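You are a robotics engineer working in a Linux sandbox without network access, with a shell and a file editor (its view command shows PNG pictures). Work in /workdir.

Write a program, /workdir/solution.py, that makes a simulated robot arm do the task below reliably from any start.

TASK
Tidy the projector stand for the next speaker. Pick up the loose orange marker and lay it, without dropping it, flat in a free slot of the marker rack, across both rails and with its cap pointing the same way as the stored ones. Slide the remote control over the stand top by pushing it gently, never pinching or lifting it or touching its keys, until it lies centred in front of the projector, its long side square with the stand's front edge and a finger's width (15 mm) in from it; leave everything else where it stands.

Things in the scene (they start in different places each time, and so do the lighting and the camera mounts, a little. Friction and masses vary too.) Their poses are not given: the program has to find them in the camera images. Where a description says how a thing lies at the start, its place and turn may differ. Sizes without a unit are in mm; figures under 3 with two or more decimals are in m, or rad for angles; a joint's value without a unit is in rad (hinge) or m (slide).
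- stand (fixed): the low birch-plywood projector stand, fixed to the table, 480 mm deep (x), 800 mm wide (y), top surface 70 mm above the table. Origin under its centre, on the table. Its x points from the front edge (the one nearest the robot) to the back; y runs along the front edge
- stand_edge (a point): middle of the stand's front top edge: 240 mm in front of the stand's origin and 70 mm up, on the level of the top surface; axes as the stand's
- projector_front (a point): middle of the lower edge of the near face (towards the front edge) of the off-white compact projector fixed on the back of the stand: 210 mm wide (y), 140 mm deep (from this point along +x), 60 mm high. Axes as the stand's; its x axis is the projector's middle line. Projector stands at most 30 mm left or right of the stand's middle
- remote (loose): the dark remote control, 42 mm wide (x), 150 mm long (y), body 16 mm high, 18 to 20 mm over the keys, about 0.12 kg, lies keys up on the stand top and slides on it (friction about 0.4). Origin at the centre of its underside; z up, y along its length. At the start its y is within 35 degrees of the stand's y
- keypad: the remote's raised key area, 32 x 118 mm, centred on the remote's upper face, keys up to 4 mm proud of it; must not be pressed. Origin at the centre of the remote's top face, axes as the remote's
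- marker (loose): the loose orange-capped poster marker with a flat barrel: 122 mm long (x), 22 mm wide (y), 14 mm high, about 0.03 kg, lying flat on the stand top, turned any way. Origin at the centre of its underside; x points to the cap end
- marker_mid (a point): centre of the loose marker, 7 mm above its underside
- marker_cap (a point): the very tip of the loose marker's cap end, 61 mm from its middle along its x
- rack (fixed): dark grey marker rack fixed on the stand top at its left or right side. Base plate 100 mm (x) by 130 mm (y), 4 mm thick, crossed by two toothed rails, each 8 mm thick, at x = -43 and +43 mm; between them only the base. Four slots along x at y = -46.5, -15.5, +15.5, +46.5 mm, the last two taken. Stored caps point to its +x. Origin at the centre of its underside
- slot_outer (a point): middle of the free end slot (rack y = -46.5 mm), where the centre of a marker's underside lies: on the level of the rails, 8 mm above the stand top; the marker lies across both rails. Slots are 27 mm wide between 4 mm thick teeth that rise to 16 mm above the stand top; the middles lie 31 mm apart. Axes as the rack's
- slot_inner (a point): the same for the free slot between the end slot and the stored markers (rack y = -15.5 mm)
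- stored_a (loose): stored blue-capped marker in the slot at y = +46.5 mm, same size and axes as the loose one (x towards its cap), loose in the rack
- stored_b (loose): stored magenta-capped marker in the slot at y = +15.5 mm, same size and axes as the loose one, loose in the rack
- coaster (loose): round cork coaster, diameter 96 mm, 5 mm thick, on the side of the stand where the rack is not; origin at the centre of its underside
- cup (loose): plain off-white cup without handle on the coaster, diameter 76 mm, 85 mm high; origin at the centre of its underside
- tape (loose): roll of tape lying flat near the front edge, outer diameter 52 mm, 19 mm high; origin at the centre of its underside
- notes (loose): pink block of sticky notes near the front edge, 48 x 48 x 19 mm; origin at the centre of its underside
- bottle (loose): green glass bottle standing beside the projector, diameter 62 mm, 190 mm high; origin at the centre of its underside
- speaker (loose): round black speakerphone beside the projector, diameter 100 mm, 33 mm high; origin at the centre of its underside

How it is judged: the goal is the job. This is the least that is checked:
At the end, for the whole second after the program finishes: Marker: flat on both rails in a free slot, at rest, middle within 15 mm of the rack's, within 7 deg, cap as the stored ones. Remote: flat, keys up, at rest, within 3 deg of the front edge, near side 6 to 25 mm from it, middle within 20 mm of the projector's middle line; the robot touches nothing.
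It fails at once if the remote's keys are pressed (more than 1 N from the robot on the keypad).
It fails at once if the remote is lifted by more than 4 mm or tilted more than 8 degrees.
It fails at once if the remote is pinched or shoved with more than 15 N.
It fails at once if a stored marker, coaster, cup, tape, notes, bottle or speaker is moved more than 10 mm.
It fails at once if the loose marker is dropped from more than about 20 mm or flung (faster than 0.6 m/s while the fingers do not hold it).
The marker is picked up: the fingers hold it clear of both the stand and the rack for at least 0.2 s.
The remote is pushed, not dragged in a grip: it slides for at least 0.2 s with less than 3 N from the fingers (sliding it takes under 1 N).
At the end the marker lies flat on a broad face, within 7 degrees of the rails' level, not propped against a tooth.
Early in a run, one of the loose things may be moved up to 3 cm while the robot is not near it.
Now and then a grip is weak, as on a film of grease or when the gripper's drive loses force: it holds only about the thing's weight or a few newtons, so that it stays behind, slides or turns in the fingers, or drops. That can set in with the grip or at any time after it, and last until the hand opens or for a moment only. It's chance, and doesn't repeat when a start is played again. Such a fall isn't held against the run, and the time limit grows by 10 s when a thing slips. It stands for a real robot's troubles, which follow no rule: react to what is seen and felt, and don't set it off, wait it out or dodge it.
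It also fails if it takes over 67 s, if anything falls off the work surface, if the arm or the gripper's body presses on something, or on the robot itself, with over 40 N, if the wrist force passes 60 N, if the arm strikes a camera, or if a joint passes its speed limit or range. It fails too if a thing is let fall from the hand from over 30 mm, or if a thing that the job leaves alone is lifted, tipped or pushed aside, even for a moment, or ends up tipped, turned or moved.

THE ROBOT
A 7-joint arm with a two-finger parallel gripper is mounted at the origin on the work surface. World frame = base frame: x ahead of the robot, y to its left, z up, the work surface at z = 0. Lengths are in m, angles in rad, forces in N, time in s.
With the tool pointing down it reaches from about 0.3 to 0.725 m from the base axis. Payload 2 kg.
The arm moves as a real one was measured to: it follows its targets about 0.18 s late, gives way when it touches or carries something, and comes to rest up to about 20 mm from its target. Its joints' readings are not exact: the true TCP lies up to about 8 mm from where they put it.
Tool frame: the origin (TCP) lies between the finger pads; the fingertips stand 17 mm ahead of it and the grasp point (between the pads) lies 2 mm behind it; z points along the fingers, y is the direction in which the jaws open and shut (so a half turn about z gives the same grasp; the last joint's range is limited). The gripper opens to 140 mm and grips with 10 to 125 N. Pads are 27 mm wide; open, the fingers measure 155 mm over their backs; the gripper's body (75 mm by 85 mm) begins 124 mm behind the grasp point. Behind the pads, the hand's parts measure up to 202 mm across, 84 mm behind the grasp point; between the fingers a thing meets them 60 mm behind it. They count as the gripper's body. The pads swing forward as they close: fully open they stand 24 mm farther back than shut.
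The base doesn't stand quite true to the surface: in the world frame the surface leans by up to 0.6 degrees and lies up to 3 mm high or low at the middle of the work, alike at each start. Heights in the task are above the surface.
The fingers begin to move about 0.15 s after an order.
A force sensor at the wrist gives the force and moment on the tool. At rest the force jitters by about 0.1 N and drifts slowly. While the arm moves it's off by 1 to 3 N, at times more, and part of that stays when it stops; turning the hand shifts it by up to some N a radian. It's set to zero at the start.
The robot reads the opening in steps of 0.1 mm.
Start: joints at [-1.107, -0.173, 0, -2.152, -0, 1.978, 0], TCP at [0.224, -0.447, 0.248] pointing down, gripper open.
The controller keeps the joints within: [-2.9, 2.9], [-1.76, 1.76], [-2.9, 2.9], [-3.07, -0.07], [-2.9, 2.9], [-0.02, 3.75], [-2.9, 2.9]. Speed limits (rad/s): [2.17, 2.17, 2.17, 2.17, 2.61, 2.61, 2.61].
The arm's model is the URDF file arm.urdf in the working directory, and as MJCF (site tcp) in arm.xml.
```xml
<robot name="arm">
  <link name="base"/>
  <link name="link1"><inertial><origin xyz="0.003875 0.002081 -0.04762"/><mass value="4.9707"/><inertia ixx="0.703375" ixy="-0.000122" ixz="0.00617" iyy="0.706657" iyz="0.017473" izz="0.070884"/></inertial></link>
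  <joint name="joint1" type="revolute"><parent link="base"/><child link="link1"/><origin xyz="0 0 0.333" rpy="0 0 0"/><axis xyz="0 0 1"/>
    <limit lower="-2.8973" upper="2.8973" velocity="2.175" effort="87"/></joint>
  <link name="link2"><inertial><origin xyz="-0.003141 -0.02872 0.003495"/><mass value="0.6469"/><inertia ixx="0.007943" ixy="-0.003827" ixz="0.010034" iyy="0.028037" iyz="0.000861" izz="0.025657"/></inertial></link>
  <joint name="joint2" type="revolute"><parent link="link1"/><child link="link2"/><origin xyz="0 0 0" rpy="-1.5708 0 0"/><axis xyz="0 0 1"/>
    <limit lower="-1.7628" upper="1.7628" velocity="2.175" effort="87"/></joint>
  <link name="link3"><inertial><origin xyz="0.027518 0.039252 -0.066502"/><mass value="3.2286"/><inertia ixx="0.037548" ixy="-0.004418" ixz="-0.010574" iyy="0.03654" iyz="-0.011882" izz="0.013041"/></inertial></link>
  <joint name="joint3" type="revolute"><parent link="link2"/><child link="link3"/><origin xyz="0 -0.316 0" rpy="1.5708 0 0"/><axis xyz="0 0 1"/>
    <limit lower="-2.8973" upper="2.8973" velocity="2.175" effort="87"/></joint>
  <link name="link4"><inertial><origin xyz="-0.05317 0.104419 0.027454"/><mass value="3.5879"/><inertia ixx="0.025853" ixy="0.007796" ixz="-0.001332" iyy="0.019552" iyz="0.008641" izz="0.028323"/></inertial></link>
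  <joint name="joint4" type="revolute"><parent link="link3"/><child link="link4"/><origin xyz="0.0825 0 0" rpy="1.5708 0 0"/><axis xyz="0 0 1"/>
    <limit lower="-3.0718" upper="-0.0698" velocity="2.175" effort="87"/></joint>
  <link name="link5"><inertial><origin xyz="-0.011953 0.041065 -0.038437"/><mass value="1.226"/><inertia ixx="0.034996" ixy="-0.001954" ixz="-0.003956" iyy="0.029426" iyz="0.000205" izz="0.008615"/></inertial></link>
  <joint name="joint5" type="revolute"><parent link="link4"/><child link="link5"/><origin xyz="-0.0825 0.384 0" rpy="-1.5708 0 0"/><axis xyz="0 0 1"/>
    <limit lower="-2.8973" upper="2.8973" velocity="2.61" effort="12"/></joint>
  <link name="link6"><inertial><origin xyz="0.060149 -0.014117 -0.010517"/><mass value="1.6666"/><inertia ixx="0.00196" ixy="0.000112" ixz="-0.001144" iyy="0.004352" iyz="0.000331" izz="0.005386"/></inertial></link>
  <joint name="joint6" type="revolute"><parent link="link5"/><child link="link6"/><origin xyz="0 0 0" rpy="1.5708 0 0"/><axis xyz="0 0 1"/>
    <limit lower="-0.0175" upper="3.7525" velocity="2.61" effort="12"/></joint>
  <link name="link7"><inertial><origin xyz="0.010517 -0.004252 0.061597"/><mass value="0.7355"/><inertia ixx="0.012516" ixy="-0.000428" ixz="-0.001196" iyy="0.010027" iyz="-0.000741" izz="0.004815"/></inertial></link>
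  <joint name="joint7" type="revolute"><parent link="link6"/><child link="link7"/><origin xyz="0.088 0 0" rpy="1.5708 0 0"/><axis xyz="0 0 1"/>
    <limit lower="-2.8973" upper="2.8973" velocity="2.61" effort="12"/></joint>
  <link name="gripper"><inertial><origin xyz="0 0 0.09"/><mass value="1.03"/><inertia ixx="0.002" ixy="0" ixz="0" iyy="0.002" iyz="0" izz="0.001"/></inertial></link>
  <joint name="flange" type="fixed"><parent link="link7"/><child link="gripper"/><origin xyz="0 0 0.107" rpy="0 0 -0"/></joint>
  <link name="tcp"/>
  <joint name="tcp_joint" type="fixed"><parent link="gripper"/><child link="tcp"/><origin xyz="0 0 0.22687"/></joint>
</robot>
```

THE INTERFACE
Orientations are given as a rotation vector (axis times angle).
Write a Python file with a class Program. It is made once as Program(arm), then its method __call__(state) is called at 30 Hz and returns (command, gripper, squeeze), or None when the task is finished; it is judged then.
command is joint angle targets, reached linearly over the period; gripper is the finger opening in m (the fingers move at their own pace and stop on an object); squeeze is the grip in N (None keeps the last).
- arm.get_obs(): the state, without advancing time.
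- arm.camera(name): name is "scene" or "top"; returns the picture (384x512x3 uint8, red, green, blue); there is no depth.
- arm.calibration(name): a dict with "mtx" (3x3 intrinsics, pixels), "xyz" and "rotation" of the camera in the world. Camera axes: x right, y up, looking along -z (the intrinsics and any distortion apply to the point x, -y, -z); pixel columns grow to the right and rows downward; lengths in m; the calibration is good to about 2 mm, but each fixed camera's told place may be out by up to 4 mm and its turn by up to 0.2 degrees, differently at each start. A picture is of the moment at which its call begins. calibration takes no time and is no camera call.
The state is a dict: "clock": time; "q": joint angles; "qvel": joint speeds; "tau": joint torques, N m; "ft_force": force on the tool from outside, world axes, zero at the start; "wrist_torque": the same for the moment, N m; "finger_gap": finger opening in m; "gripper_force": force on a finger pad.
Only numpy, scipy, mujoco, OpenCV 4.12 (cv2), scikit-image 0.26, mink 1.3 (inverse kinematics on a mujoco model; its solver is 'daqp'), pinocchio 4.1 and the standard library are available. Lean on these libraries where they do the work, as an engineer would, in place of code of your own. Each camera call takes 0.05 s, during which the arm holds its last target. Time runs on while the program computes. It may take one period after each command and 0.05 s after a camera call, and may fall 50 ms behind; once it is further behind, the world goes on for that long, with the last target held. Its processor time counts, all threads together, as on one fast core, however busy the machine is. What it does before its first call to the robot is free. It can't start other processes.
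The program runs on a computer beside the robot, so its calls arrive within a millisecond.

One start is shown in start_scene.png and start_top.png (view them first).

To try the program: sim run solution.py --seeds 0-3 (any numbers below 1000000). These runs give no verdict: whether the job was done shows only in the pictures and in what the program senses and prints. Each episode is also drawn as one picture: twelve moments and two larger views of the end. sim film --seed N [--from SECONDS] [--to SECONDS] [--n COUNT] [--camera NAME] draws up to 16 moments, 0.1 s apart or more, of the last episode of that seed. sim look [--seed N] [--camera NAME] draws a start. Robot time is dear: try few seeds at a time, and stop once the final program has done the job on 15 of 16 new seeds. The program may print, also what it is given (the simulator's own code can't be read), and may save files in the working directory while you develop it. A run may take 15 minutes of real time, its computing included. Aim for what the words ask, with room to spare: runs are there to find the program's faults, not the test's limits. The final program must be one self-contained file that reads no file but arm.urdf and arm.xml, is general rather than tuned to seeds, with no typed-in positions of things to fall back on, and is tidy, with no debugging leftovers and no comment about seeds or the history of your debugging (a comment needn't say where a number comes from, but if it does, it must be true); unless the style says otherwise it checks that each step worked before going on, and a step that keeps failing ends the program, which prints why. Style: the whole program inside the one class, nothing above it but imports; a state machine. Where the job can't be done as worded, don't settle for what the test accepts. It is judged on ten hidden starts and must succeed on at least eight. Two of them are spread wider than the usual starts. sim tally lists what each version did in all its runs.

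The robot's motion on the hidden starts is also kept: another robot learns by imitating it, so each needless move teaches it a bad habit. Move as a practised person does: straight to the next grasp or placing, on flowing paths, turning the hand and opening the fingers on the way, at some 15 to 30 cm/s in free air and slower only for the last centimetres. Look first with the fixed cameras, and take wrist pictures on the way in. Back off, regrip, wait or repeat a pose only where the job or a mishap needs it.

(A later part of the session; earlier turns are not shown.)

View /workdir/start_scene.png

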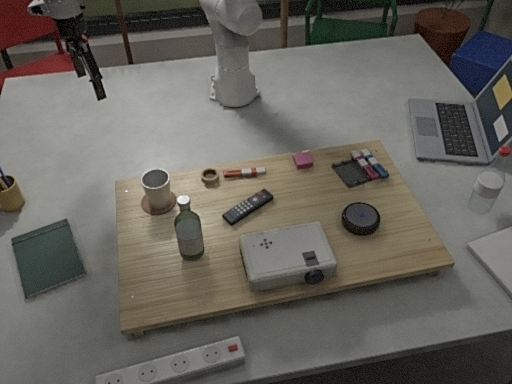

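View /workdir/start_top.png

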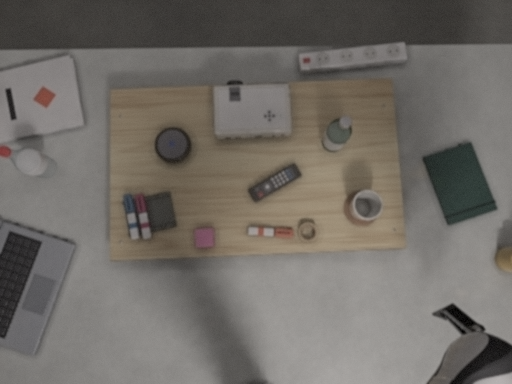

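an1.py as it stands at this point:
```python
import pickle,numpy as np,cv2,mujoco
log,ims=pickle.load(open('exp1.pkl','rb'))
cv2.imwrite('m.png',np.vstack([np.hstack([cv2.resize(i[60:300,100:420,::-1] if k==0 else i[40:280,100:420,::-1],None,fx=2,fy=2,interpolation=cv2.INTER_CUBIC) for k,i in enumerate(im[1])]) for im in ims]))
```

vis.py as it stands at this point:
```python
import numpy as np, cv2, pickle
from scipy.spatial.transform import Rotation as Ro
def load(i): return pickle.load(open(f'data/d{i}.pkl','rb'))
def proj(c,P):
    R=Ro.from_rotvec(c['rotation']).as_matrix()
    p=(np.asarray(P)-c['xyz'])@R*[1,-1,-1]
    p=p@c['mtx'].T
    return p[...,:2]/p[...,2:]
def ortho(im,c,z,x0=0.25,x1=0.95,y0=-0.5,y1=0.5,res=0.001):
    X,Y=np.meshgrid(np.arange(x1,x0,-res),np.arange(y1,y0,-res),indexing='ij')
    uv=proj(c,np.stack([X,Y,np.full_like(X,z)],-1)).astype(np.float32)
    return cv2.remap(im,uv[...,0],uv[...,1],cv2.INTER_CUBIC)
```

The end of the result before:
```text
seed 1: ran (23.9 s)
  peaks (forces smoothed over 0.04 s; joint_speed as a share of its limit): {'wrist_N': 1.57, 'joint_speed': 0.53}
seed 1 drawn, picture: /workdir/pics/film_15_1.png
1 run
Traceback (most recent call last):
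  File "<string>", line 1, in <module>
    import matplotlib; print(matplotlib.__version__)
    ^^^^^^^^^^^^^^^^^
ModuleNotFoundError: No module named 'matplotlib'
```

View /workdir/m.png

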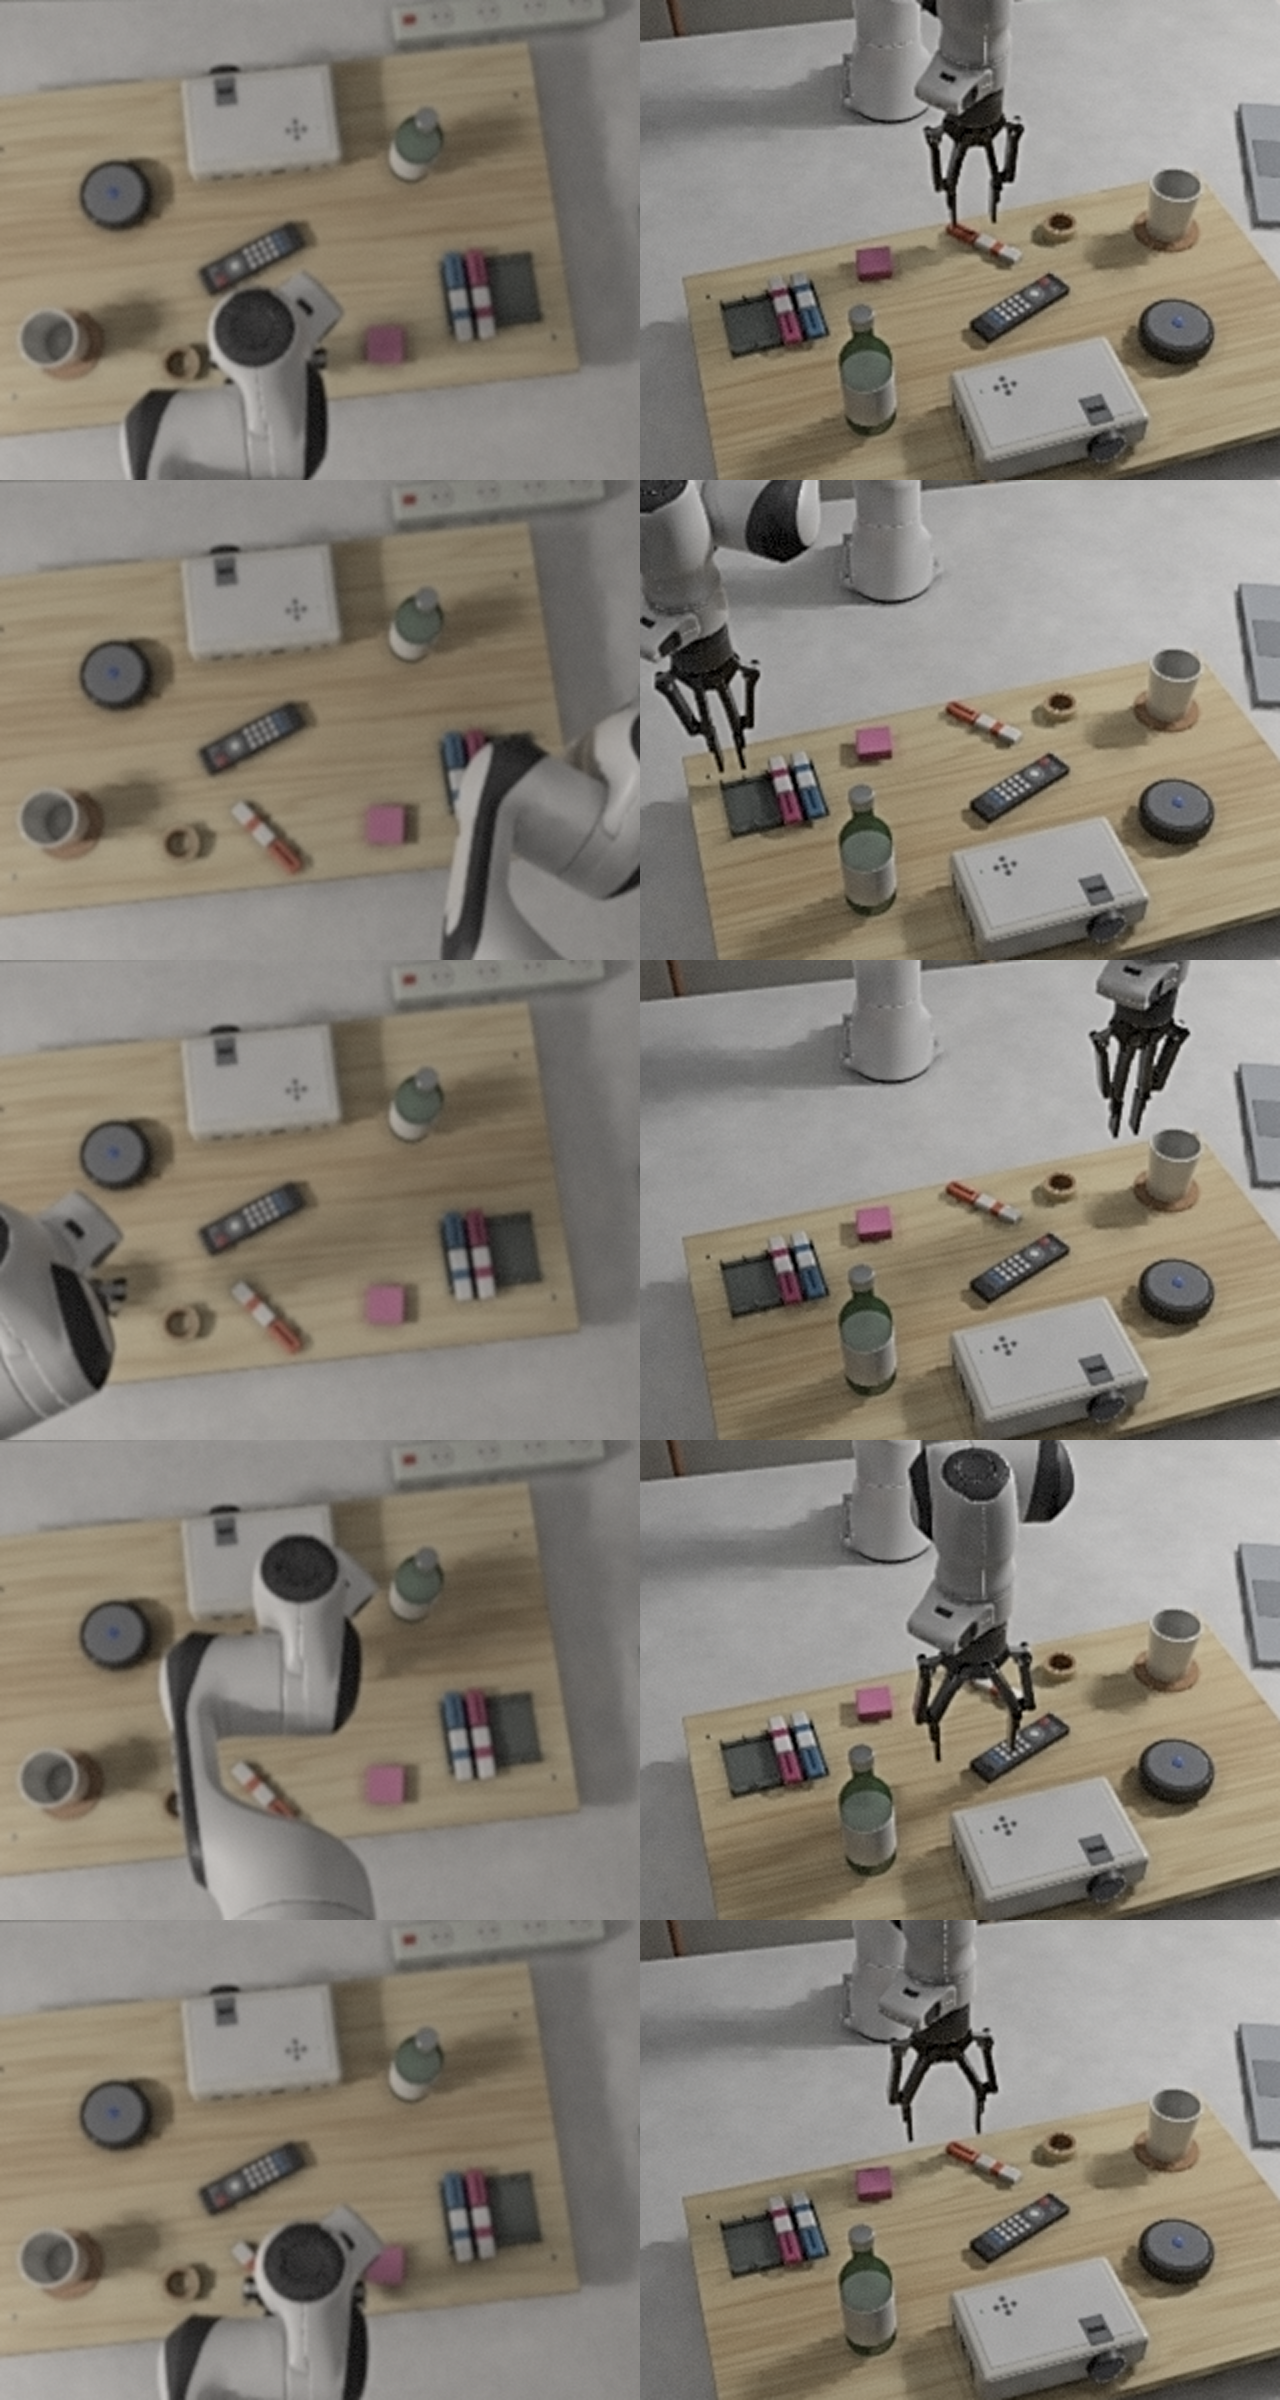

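```bash
cd /workdir; cat > plot.py <<'E'
import numpy as np,cv2
COL=[(0,0,255),(0,160,0),(255,0,0),(0,140,255),(200,0,200),(150,150,0),(0,0,0)]
def plot(t,rows,fn='m.png',W=1600,H=220):
    out=[]
    for name,Y,*lim in rows:
        Y=np.asarray(Y,float).reshape(len(t),-1); im=np.full((H,W,3),255,np.uint8)
        lo,hi=lim if lim else (np.nanmin(Y),np.nanmax(Y)+1e-9)
        X=60+(t-t[0])/(t[-1]-t[0])*(W-70); f=lambda y:H-12-(y-lo)/(hi-lo)*(H-24)
        for s in np.arange(np.ceil(t[0]),t[-1]):
            x=int(60+(s-t[0])/(t[-1]-t[0])*(W-70)); cv2.line(im,(x,0),(x,H),(225,)*3); cv2.putText(im,'%d'%s,(x,H-2),0,.4,(0,0,0))
        for v in np.linspace(lo,hi,5):
            cv2.line(im,(60,int(f(v))),(W,int(f(v))),(225,)*3); cv2.putText(im,'%.3g'%v,(0,int(f(v))+4),0,.4,(0,0,0))
        for k in range(Y.shape[1]): cv2.polylines(im,[np.int32(np.c_[X,np.clip(f(np.nan_to_num(Y[:,k])),-5,H+5)]*16)],False,COL[k%7],1,cv2.LINE_AA,4)
        cv2.putText(im,name,(70,14),0,.5,(0,0,0)); out.append(im)
    cv2.imwrite(fn,np.vstack(out))
import mujoco
m=mujoco.MjModel.from_xml_path('arm.xml'); d=mujoco.MjData(m)
def fk(q):
    d.qpos[:]=q; mujoco.mj_kinematics(m,d); return d.site_xpos[0].copy()
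def grav(q):
    d.qpos[:]=q; d.qvel[:]=0; mujoco.mj_forward(m,d); return d.qfrc_bias.copy()
E
cat > an1.py <<'E'
import pickle; from plot import *
log,ims=pickle.load(open('exp1.pkl','rb'))
t=np.array([l[0]['clock'] for l in log]); q=np.array([l[0]['q'] for l in log]); c=np.array([l[1] for l in log]); v=np.array([l[0]['qvel'] for l in log]); tau=np.array([l[0]['tau'] for l in log])
P=np.array([fk(x) for x in q]); C=np.array([fk(x) for x in c]); G=np.array([grav(x) for x in q])
cd=np.array([np.interp(t-.2,t,c[:,j]) for j in range(7)]).T
plot(t,[('P',np.c_[P,C]),('err lag mm',(P-np.array([fk(x) for x in cd]))*1e3),('qerr lag 1-4',(cd-q)[:,:4]*1e3),('qerr 5-7',(cd-q)[:,4:]*1e3),('v',v,-.2,.2),('tau-g',tau-G),('F',[l[0]['ft_force'] for l in log]),('gap',[l[0]['finger_gap'] for l in log])])
e=c[:-1]-q[1:]; vv=v[1:]
for j in range(7):
    k=abs(vv[:,j])>.01
    A=np.c_[vv[k,j],np.sign(vv[k,j]),np.ones(k.sum()),np.gradient(vv[:,j],1/30)[k]]
    if k.sum()>10:
        x=np.linalg.lstsq(A,e[k,j],rcond=None)[0]; print(j,k.sum(),x.round(4),np.std(A@x-e[k,j]).round(4))
print(np.std(q[95:120],0))
E
python an1.py
```

View /workdir/m.png

```text
0 257 [ 0.1653  0.0066 -0.0022  0.015 ] 0.003
1 355 [ 0.2218  0.0173 -0.0135  0.0252] 0.0087
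2 30 [ 0.2341 -0.0036 -0.0032  0.0074] 0.0017
3 324 [0.2312 0.0219 0.003  0.0218] 0.0094
5 259 [ 0.1382  0.0252 -0.0139  0.0151] 0.01
6 151 [ 0.1711  0.0172 -0.0054  0.0146] 0.0056
[7.76621007e-06 2.95832419e-03 9.12125946e-06 9.30809082e-04
 8.99905006e-06 3.48515979e-03 8.04544550e-06]
```

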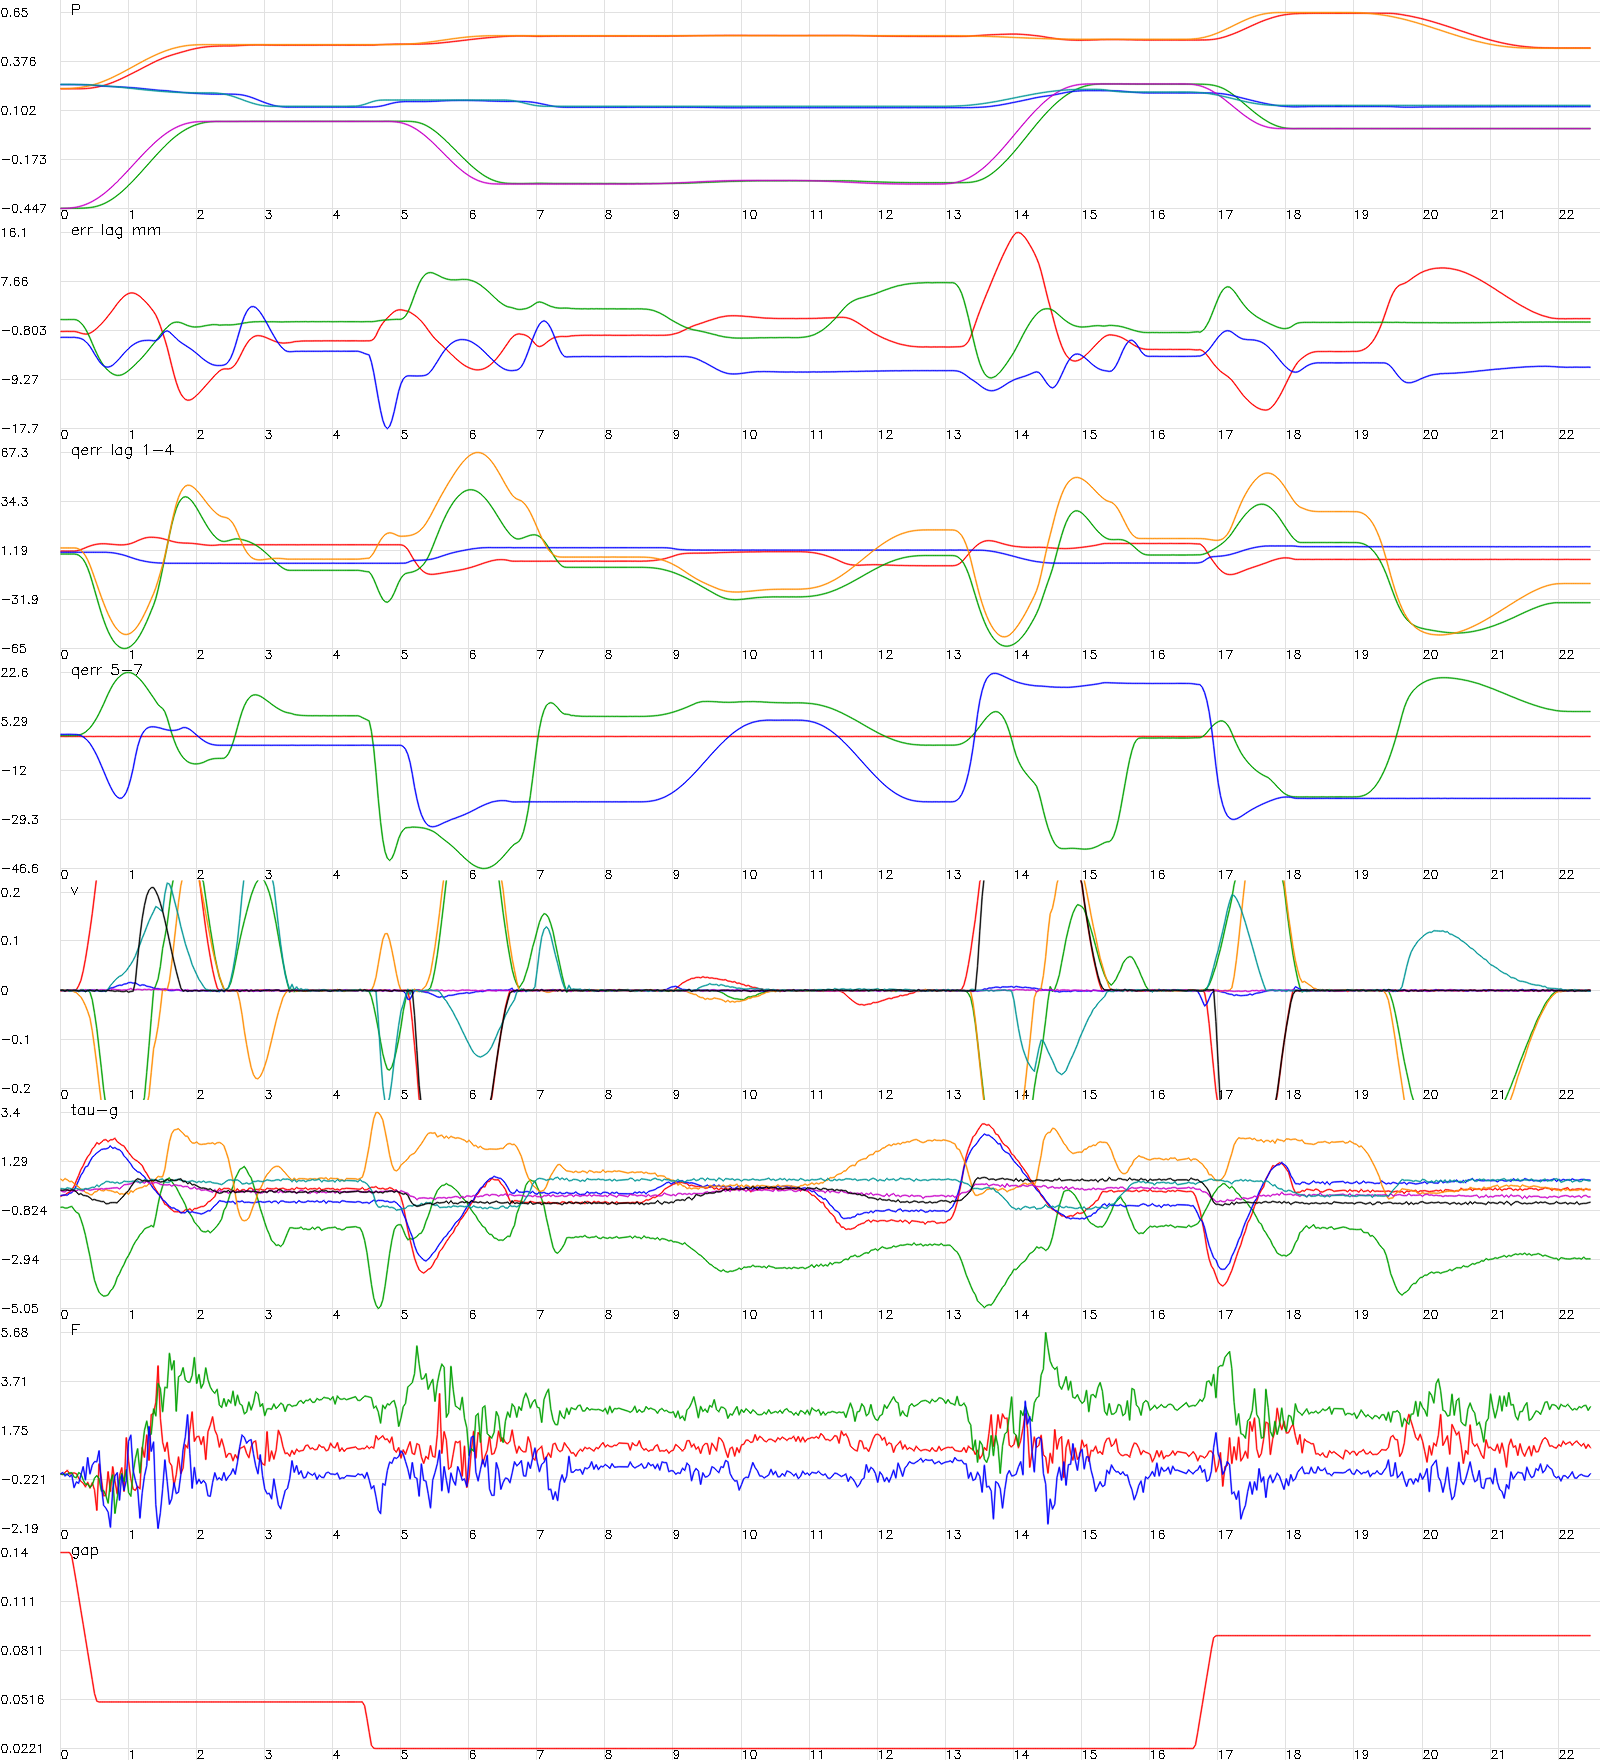

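```bash
cd /workdir; cat > an2.py <<'E'
import pickle; from plot import *
from scipy.optimize import least_squares
np.set_printoptions(suppress=True,precision=3,linewidth=150)
log,ims=pickle.load(open('exp1.pkl','rb'))
t=np.array([l[0]['clock'] for l in log]); q=np.array([l[0]['q'] for l in log]); c=np.array([l[1] for l in log]); v=np.array([l[0]['qvel'] for l in log]); tau=np.array([l[0]['tau'] for l in log])
G=[];Js=[];Ms=[];Cs=[]
for x,vv in zip(q,v):
    G.append(grav(x)); J=np.zeros((6,7)); mujoco.mj_jacSite(m,d,J[:3],J[3:],0); Js.append(J)
    M=np.zeros((7,7)); 
    for k in range(7): mujoco.mj_mulM(m,d,M[k],np.eye(7)[k])
    Ms.append(M); d.qvel[:]=vv; mujoco.mj_forward(m,d); Cs.append(d.qfrc_bias-G[-1])
G=np.array(G);Js=np.array(Js);Ms=np.array(Ms);Cs=np.array(Cs)
def Jat(o):
    J=Js.copy(); J[:,:3]+=np.cross(Js[:,3:].transpose(0,2,1),[0,0,o]).transpose(0,2,1); return J
def res(x):
    cd=np.array([np.interp(t-x[0],t,c[:,j]) for j in range(7)]).T; e=cd-q; J=Jat(x[1])
    Kx=np.repeat(x[2:4],3);Dx=np.repeat(x[4:6],3)
    w=np.einsum('nij,nj->ni',J,e)*Kx-np.einsum('nij,nj->ni',J,v)*Dx
    return (np.einsum('nij,ni->nj',J,w)+x[6:13]*e-x[13:20]*v+x[20:27]+G+x[27]*Js[:,2]+x[28]*Cs-tau)
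x0=np.r_[.05,.2,400,15,37,2,40,30,50,25,35,25,10,4,6,5,5,3,2,1,np.zeros(9)]
r=least_squares(lambda x:res(x).ravel(),x0,x_scale='jac');x=r.x
print(x[:6],x[6:13],x[13:20],x[20:],res(x).std(0),sep='\n')
a=np.gradient(v,t,axis=0); fr=tau-G-Cs-np.einsum('nij,nj->ni',Ms,a)
for j in range(7):
    k=abs(v[:,j])>.008
    if k.sum()>10:
        A=np.c_[v[k,j],np.sign(v[k,j]),np.ones(k.sum())]; y=np.linalg.lstsq(A,fr[k,j],rcond=None)[0]; print(j,y,np.std(A@y-fr[k,j]))
plot(t,[('res',res(x))]+[('fr%d'%j,np.c_[fr[:,j],np.clip(v[:,j]*10,-1,1)]) for j in range(7)])
E
python an2.py
```

View /workdir/m.png

```text
[  0.102   0.227 402.74   14.824  34.279   1.965]
[ 45.105  30.251  38.906  25.568 127.65   25.391   9.988]
[4.782 5.805 3.996 5.568 6.456 2.138 1.015]
[ 0.051 -0.328  0.037 -0.079  0.001 -0.03   0.015 -0.236 -0.137]
[0.108 0.052 0.096 0.049 0.032 0.033 0.041]
0 [ 0.52   0.763 -0.451] 0.1142367389760179
1 [ 0.227  1.119 -2.036] 0.20743113399337057
2 [-17.07    1.113  -0.2  ] 0.14023208578755575
3 [0.124 1.002 1.182] 0.107687951142053
5 [-0.095  0.571 -0.087] 0.036381393464067976
6 [-0.015  0.5   -0.005] 0.03523782793679281
```

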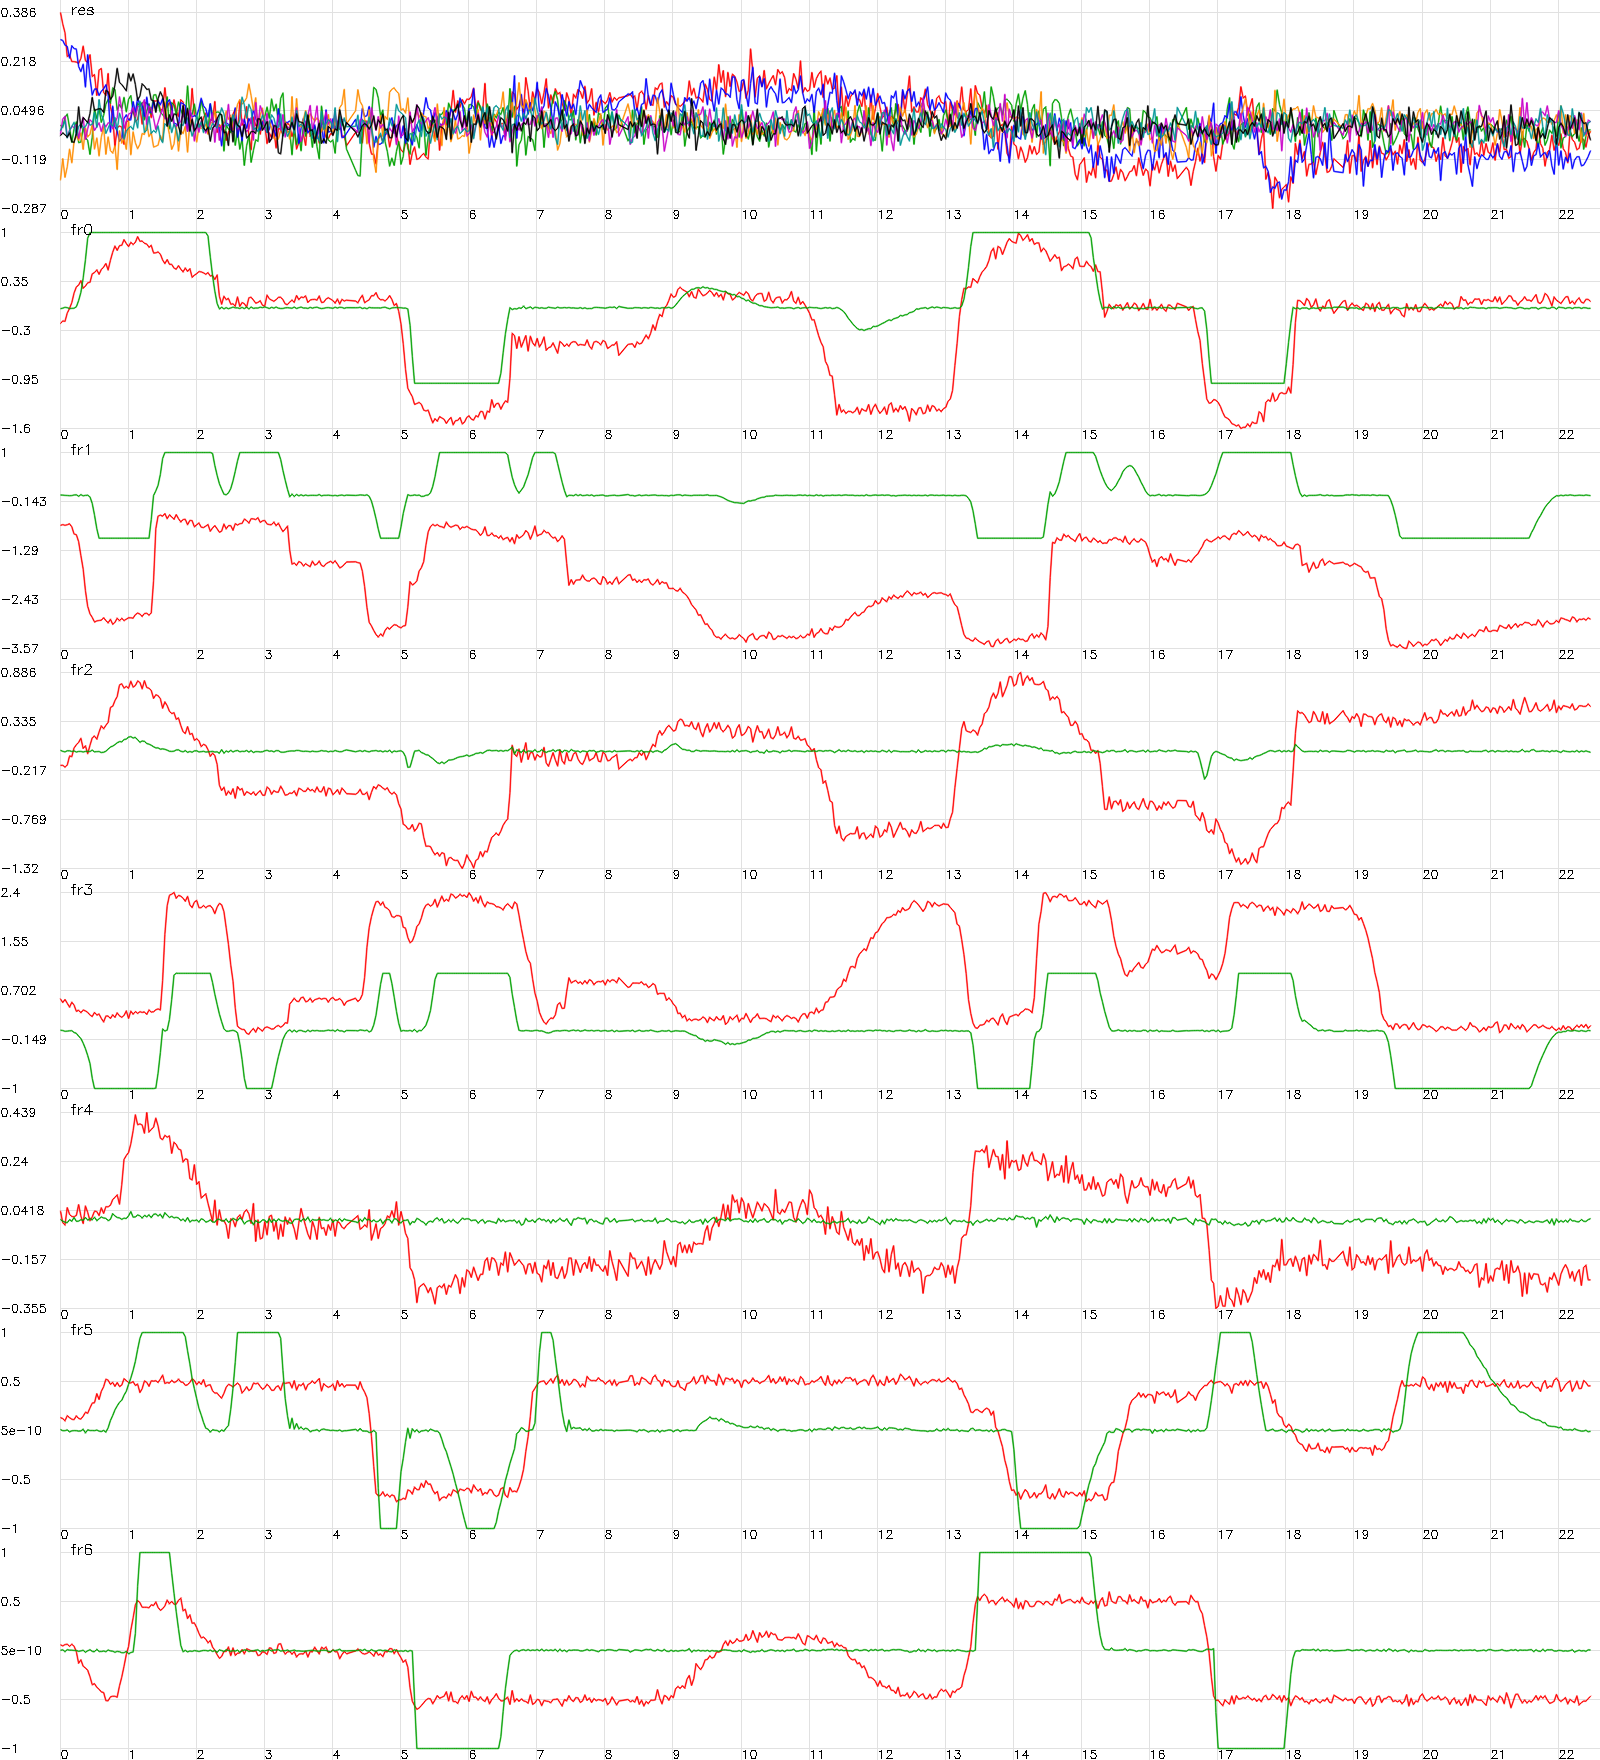

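```bash
cd /workdir; cat > st.py <<'E'
from vis import *
from scipy.optimize import least_squares
from scipy.ndimage import map_coordinates, gaussian_filter1d
np.set_printoptions(suppress=True,precision=2,linewidth=170)
def T(p,r):
    M=np.eye(4);M[:3,:3]=Ro.from_rotvec(r).as_matrix();M[:3,3]=p;return M
def pj(P,X): 
    u=X@P[:,:3].T+P[:,3]; return u[...,:2]/u[...,2:]
def stand(d,dbg=False):
    ims={n:np.mean(d['im'][n],0).astype(np.float32) for n in d['im']}
    o=cv2.GaussianBlur(ortho(ims['top'],d['cal']['top'],.07,.2,1.05,-.6,.6,.004),(0,0),1)
    w=(o[...,0]-o[...,2])/(o.sum(2)+10)
    m=cv2.morphologyEx((w>.055).astype(np.uint8),cv2.MORPH_OPEN,np.ones((3,3)))
    c=max(cv2.findContours(m,cv2.RETR_EXTERNAL,cv2.CHAIN_APPROX_SIMPLE)[0],key=cv2.contourArea)
    (cx,cy),sz,a=cv2.minAreaRect(c); yaw=-np.radians((a+45)%90-45)
    x=np.zeros(18); x[:6]=[1.05-cy*.004,.6-cx*.004,.07,0,0,yaw]; x0=x.copy()
    def cams(x):
        return {n:d['cal'][n]['mtx']@np.diag([1,-1,-1])@(np.linalg.inv(T(d['cal'][n]['xyz']+x[6+6*i:9+6*i],d['cal'][n]['rotation'])@T([0,0,0],x[9+6*i:12+6*i]))@T(x[:3],x[3:6]))[:3] for i,n in enumerate(('top','scene'))}
    C=np.array([[-.24,-.4,0],[-.24,.4,0],[.24,.4,0],[.24,-.4,0]])
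    sig=np.r_[1,1,.003,.006,.006,1,np.tile([.0025]*3+[.002]*3,2)]
    for it,rng in enumerate((8,3)):
        obs=[]
        for n,P in cams(x).items():
            ch=ims[n][...,0]-ims[n][...,2]
            for k in range(4):
                if n=='scene' and k==2: continue
                X=C[k]+np.linspace(.03,.97,40)[:,None]*(C[(k+1)%4]-C[k]); u=pj(P,X)
                t=u[-1]-u[0];t/=np.linalg.norm(t);nn=np.array([-t[1],t[0]]);nn*=np.sign(nn@(u[0]-pj(P,np.zeros(3))))
                s=np.arange(-rng-2,rng+2.01,.25)
                S=u[:,None,None]+s[None,:,None,None]*nn+np.arange(-2,3)[None,None,:,None]*t
                pr=map_coordinates(ch,[S[...,1],S[...,0]],order=1,mode='nearest').mean(2)
                g=-gaussian_filter1d(pr,3,axis=1,order=1)
                i=g[:,8:-8].argmax(1)+8; r=np.arange(40); a,b,c=g[r,i-1],g[r,i],g[r,i+1]
                off=s[i]+.25*np.clip(.5*(a-c)/(a-2*b+c-1e-9),-1,1); ok=(b>.4*np.median(b))
                obs.append((n,k,(u+off[:,None]*nn)[ok]))
        def res(x):
            P=cams(x);o=[]
            for n,k,u in obs:
                a,b=pj(P[n],C[[k,(k+1)%4]]);t=(b-a)/np.linalg.norm(b-a);o.append((u-a)@[-t[1],t[0]]/.5)
            return np.r_[np.concatenate(o),(x-x0)/sig]
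        r=least_squares(res,x,loss='soft_l1',x_scale=np.minimum(sig,.003),max_nfev=15);x=r.x
    if dbg:
        print(np.array(sz)*4,x[:3]*1e3,np.degrees(x[3:6]),x[6:9]*1e3,np.degrees(x[9:12]),x[12:15]*1e3,np.degrees(x[15:]))
        i=0;s=''
        for n,k,u in obs:
            e=r.fun[i:i+len(u)]*.5;i+=len(u);s+=' %s%d %s'%(n[0],k,np.array([np.median(p) for p in np.array_split(e,3)]))
        print('   ',s)
    return x,cams(x),ims
if __name__=='__main__':
    for i in range(14): stand(load(i),True)
E
python st.py
```

```text
[805.65 488.81] [658.15 -48.44  69.88] [-0.12 -0.56 -5.66] [-1.15  0.16  1.47] [-0.13 -0.01 -0.  ] [ 1.15 -0.16 -1.35] [-0.16 -0.02  0.02]
     t0 [-0.07 -0.05 -0.19] t1 [-0.01  0.15  0.12] t2 [-0.12 -0.15 -0.12] t3 [0.08 0.1  0.03] s0 [ 0.03 -0.03  0.07] s1 [ 0.01 -0.08  0.04] s3 [-0.01  0.04 -0.02]
[481.29 808.67] [655.84  50.8   67.44] [-0.03 -0.62  5.14] [ 1.29 -1.32  0.51] [ 0.   -0.08 -0.04] [-1.29  1.32  0.91] [ 0.07 -0.03  0.05]
     t0 [-0.04 -0.03  0.05] t1 [ 0.03  0.18 -0.17] t2 [ 0.03  0.03 -0.11] t3 [ 0.01  0.07 -0.06] s0 [-0.01  0.01  0.03] s1 [0.02 0.1  0.02] s3 [ 0.03 -0.05  0.  ]
[801.08 487.09] [660.25  -9.47  68.68] [-0.01 -0.7  -4.69] [-0.96  0.72 -1.08] [-0.2   0.06 -0.01] [ 0.96 -0.72  2.69] [-0.    0.05 -0.01]
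     t0 [-0.07 -0.06 -0.05] t1 [-0.    0.02  0.05] t2 [-0.05 -0.14 -0.07] t3 [0.01 0.07 0.07] s0 [-0.04  0.09 -0.01] s1 [-0.02 -0.01  0.04] s3 [-0.01  0.04  0.01]
[488.14 802.9 ] [655.52 -16.39  68.84] [-0.27 -0.56  0.98] [-0.05  0.91 -0.77] [-0.05  0.03  0.04] [ 0.05 -0.91  1.84] [ 0.05 -0.02 -0.  ]
     t0 [-0.08 -0.08 -0.16] t1 [-0.04  0.02  0.2 ] t2 [-0.22 -0.15 -0.15] t3 [ 0.2  -0.   -0.02] s0 [-0.09  0.02  0.01] s1 [ 0.01 -0.03  0.02] s3 [ 0.05 -0.06  0.02]
[801.17 486.49] [656.88  58.4   68.53] [-0.11 -0.46 -4.9 ] [ 0.45 -0.12  3.12] [-0.01  0.09  0.09] [-0.45  0.12 -1.13] [-0.04 -0.03 -0.15]
     t0 [-0.13  0.04 -0.06] t1 [0.03 0.07 0.12] t2 [-0.09 -0.05 -0.14] t3 [ 0.12 -0.01  0.04] s0 [-0.09  0.18 -0.03] s1 [-0.08  0.02 -0.03] s3 [ 0.09 -0.06 -0.02]
[799.7  483.33] [659.01  44.36  68.24] [-0.13 -0.62 -2.53] [ 0.48 -0.26  1.43] [-0.04  0.01  0.1 ] [-0.48  0.26 -0.19] [-0.02 -0.08 -0.06]
     t0 [-0.08 -0.07 -0.08] t1 [0.05 0.05 0.08] t2 [-0.21 -0.14 -0.04] t3 [ 0.05  0.18 -0.01] s0 [0.03 0.06 0.01] s1 [-0.   -0.08  0.06] s3 [ 0.06 -0.07 -0.05]
[800.23 481.35] [665.84 -12.93  68.95] [-0.12 -0.65 -1.28] [ 0.62 -0.23  0.16] [ 0.01  0.05 -0.02] [-0.62  0.23  0.54] [ 0.05  0.04 -0.02]
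     t0 [-0.04 -0.02 -0.05] t1 [-0.07  0.04  0.1 ] t2 [ 0.05 -0.08 -0.1 ] t3 [-0.09  0.05 -0.  ] s0 [0.04 0.05 0.07] s1 [-0.    0.01  0.  ] s3 [-0.04 -0.    0.01]
[802.8  487.59] [652.69  81.14  68.47] [-0.2  -0.56 -3.15] [0.65 0.03 1.05] [-0.07  0.04 -0.13] [-0.65 -0.03 -0.02] [-0.06  0.08  0.05]
     t0 [-0.03 -0.12 -0.04] t1 [ 0.1   0.09 -0.03] t2 [-0.11 -0.09 -0.13] t3 [ 0.1  -0.01  0.08] s0 [0.08 0.02 0.05] s1 [-0.15 -0.02  0.08] s3 [ 0.03  0.01 -0.05]
[487.84 807.15] [658.88  47.05  67.59] [-0.31 -0.69  3.18] [ 0.55 -0.03 -0.64] [-0.03  0.03 -0.01] [-0.55  0.03  3.01] [0.09 0.01 0.01]
     t0 [ 0.   -0.11 -0.02] t1 [-0.04  0.07  0.07] t2 [-0.03 -0.12 -0.17] t3 [-0.03  0.04  0.1 ] s0 [0.05 0.01 0.03] s1 [-0.07  0.02  0.07] s3 [-0.01 -0.02  0.06]
[503.35 808.45] [670.34  38.7   68.73] [-0.09 -0.69  3.12] [-1.31  0.04  0.23] [-0.15  0.08  0.03] [ 1.31 -0.04  0.6 ] [-0.04 -0.   -0.07]
     t0 [-0.18  0.05 -0.03] t1 [-0.04  0.11  0.19] t2 [-0.15 -0.08 -0.24] t3 [ 0.13 -0.01  0.  ] s0 [ 0.05 -0.03 -0.05] s1 [-0.02  0.05  0.02] s3 [0.01 0.01 0.01]
[802.83 485.9 ] [677.43 -33.41  68.32] [-0.05 -0.69 -4.11] [0.45 1.52 0.66] [0.01 0.04 0.08] [-0.45 -1.52  0.38] [ 0.04  0.   -0.03]
     t0 [-0.02 -0.04 -0.13] t1 [-0.08  0.1   0.1 ] t2 [-0.11 -0.09 -0.07] t3 [ 0.07 -0.03  0.02] s0 [-0.01  0.01  0.07] s1 [ 0.04 -0.01 -0.03] s3 [ 0.   -0.   -0.05]
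[802.21 489.84] [652.44  -0.96  68.35] [-0.13 -0.52 -5.3 ] [ 0.27 -0.87  0.46] [-0.01  0.01 -0.01] [-0.27  0.87  0.56] [ 0.03 -0.02 -0.02]
     t0 [-0.08 -0.09 -0.04] t1 [-0.04  0.01  0.09] t2 [-0.15 -0.11 -0.1 ] t3 [0.01 0.03 0.06] s0 [-0.02  0.08 -0.  ] s1 [ 0.02 -0.07  0.02] s3 [-0.   -0.01  0.01]
[802.65 483.51] [660.97  26.76  67.67] [-0.16 -0.79 -3.8 ] [ 0.97 -0.1  -0.55] [-0.04 -0.02  0.02] [-0.97  0.1   2.64] [ 0.07 -0.04  0.02]
     t0 [-0.05 -0.09 -0.11] t1 [-0.    0.11  0.13] t2 [-0.2  -0.14 -0.13] t3 [0.05 0.03 0.05] s0 [0.   0.06 0.04] s1 [-0.01 -0.09  0.06] s3 [ 0.09 -0.06 -0.03]
[801.57 484.24] [664.83  10.41  69.25] [-0.19 -0.8  -2.8 ] [-1.   -0.37 -1.19] [-0.11  0.01 -0.03] [1.   0.37 2.04] [ 0.02 -0.    0.02]
     t0 [-0.12 -0.1  -0.07] t1 [-0.01  0.05  0.12] t2 [-0.11 -0.17 -0.12] t3 [ 0.16  0.09 -0.09] s0 [-0.    0.06 -0.06] s1 [ 0.02  0.08 -0.03] s3 [-0.02  0.01  0.06]
```

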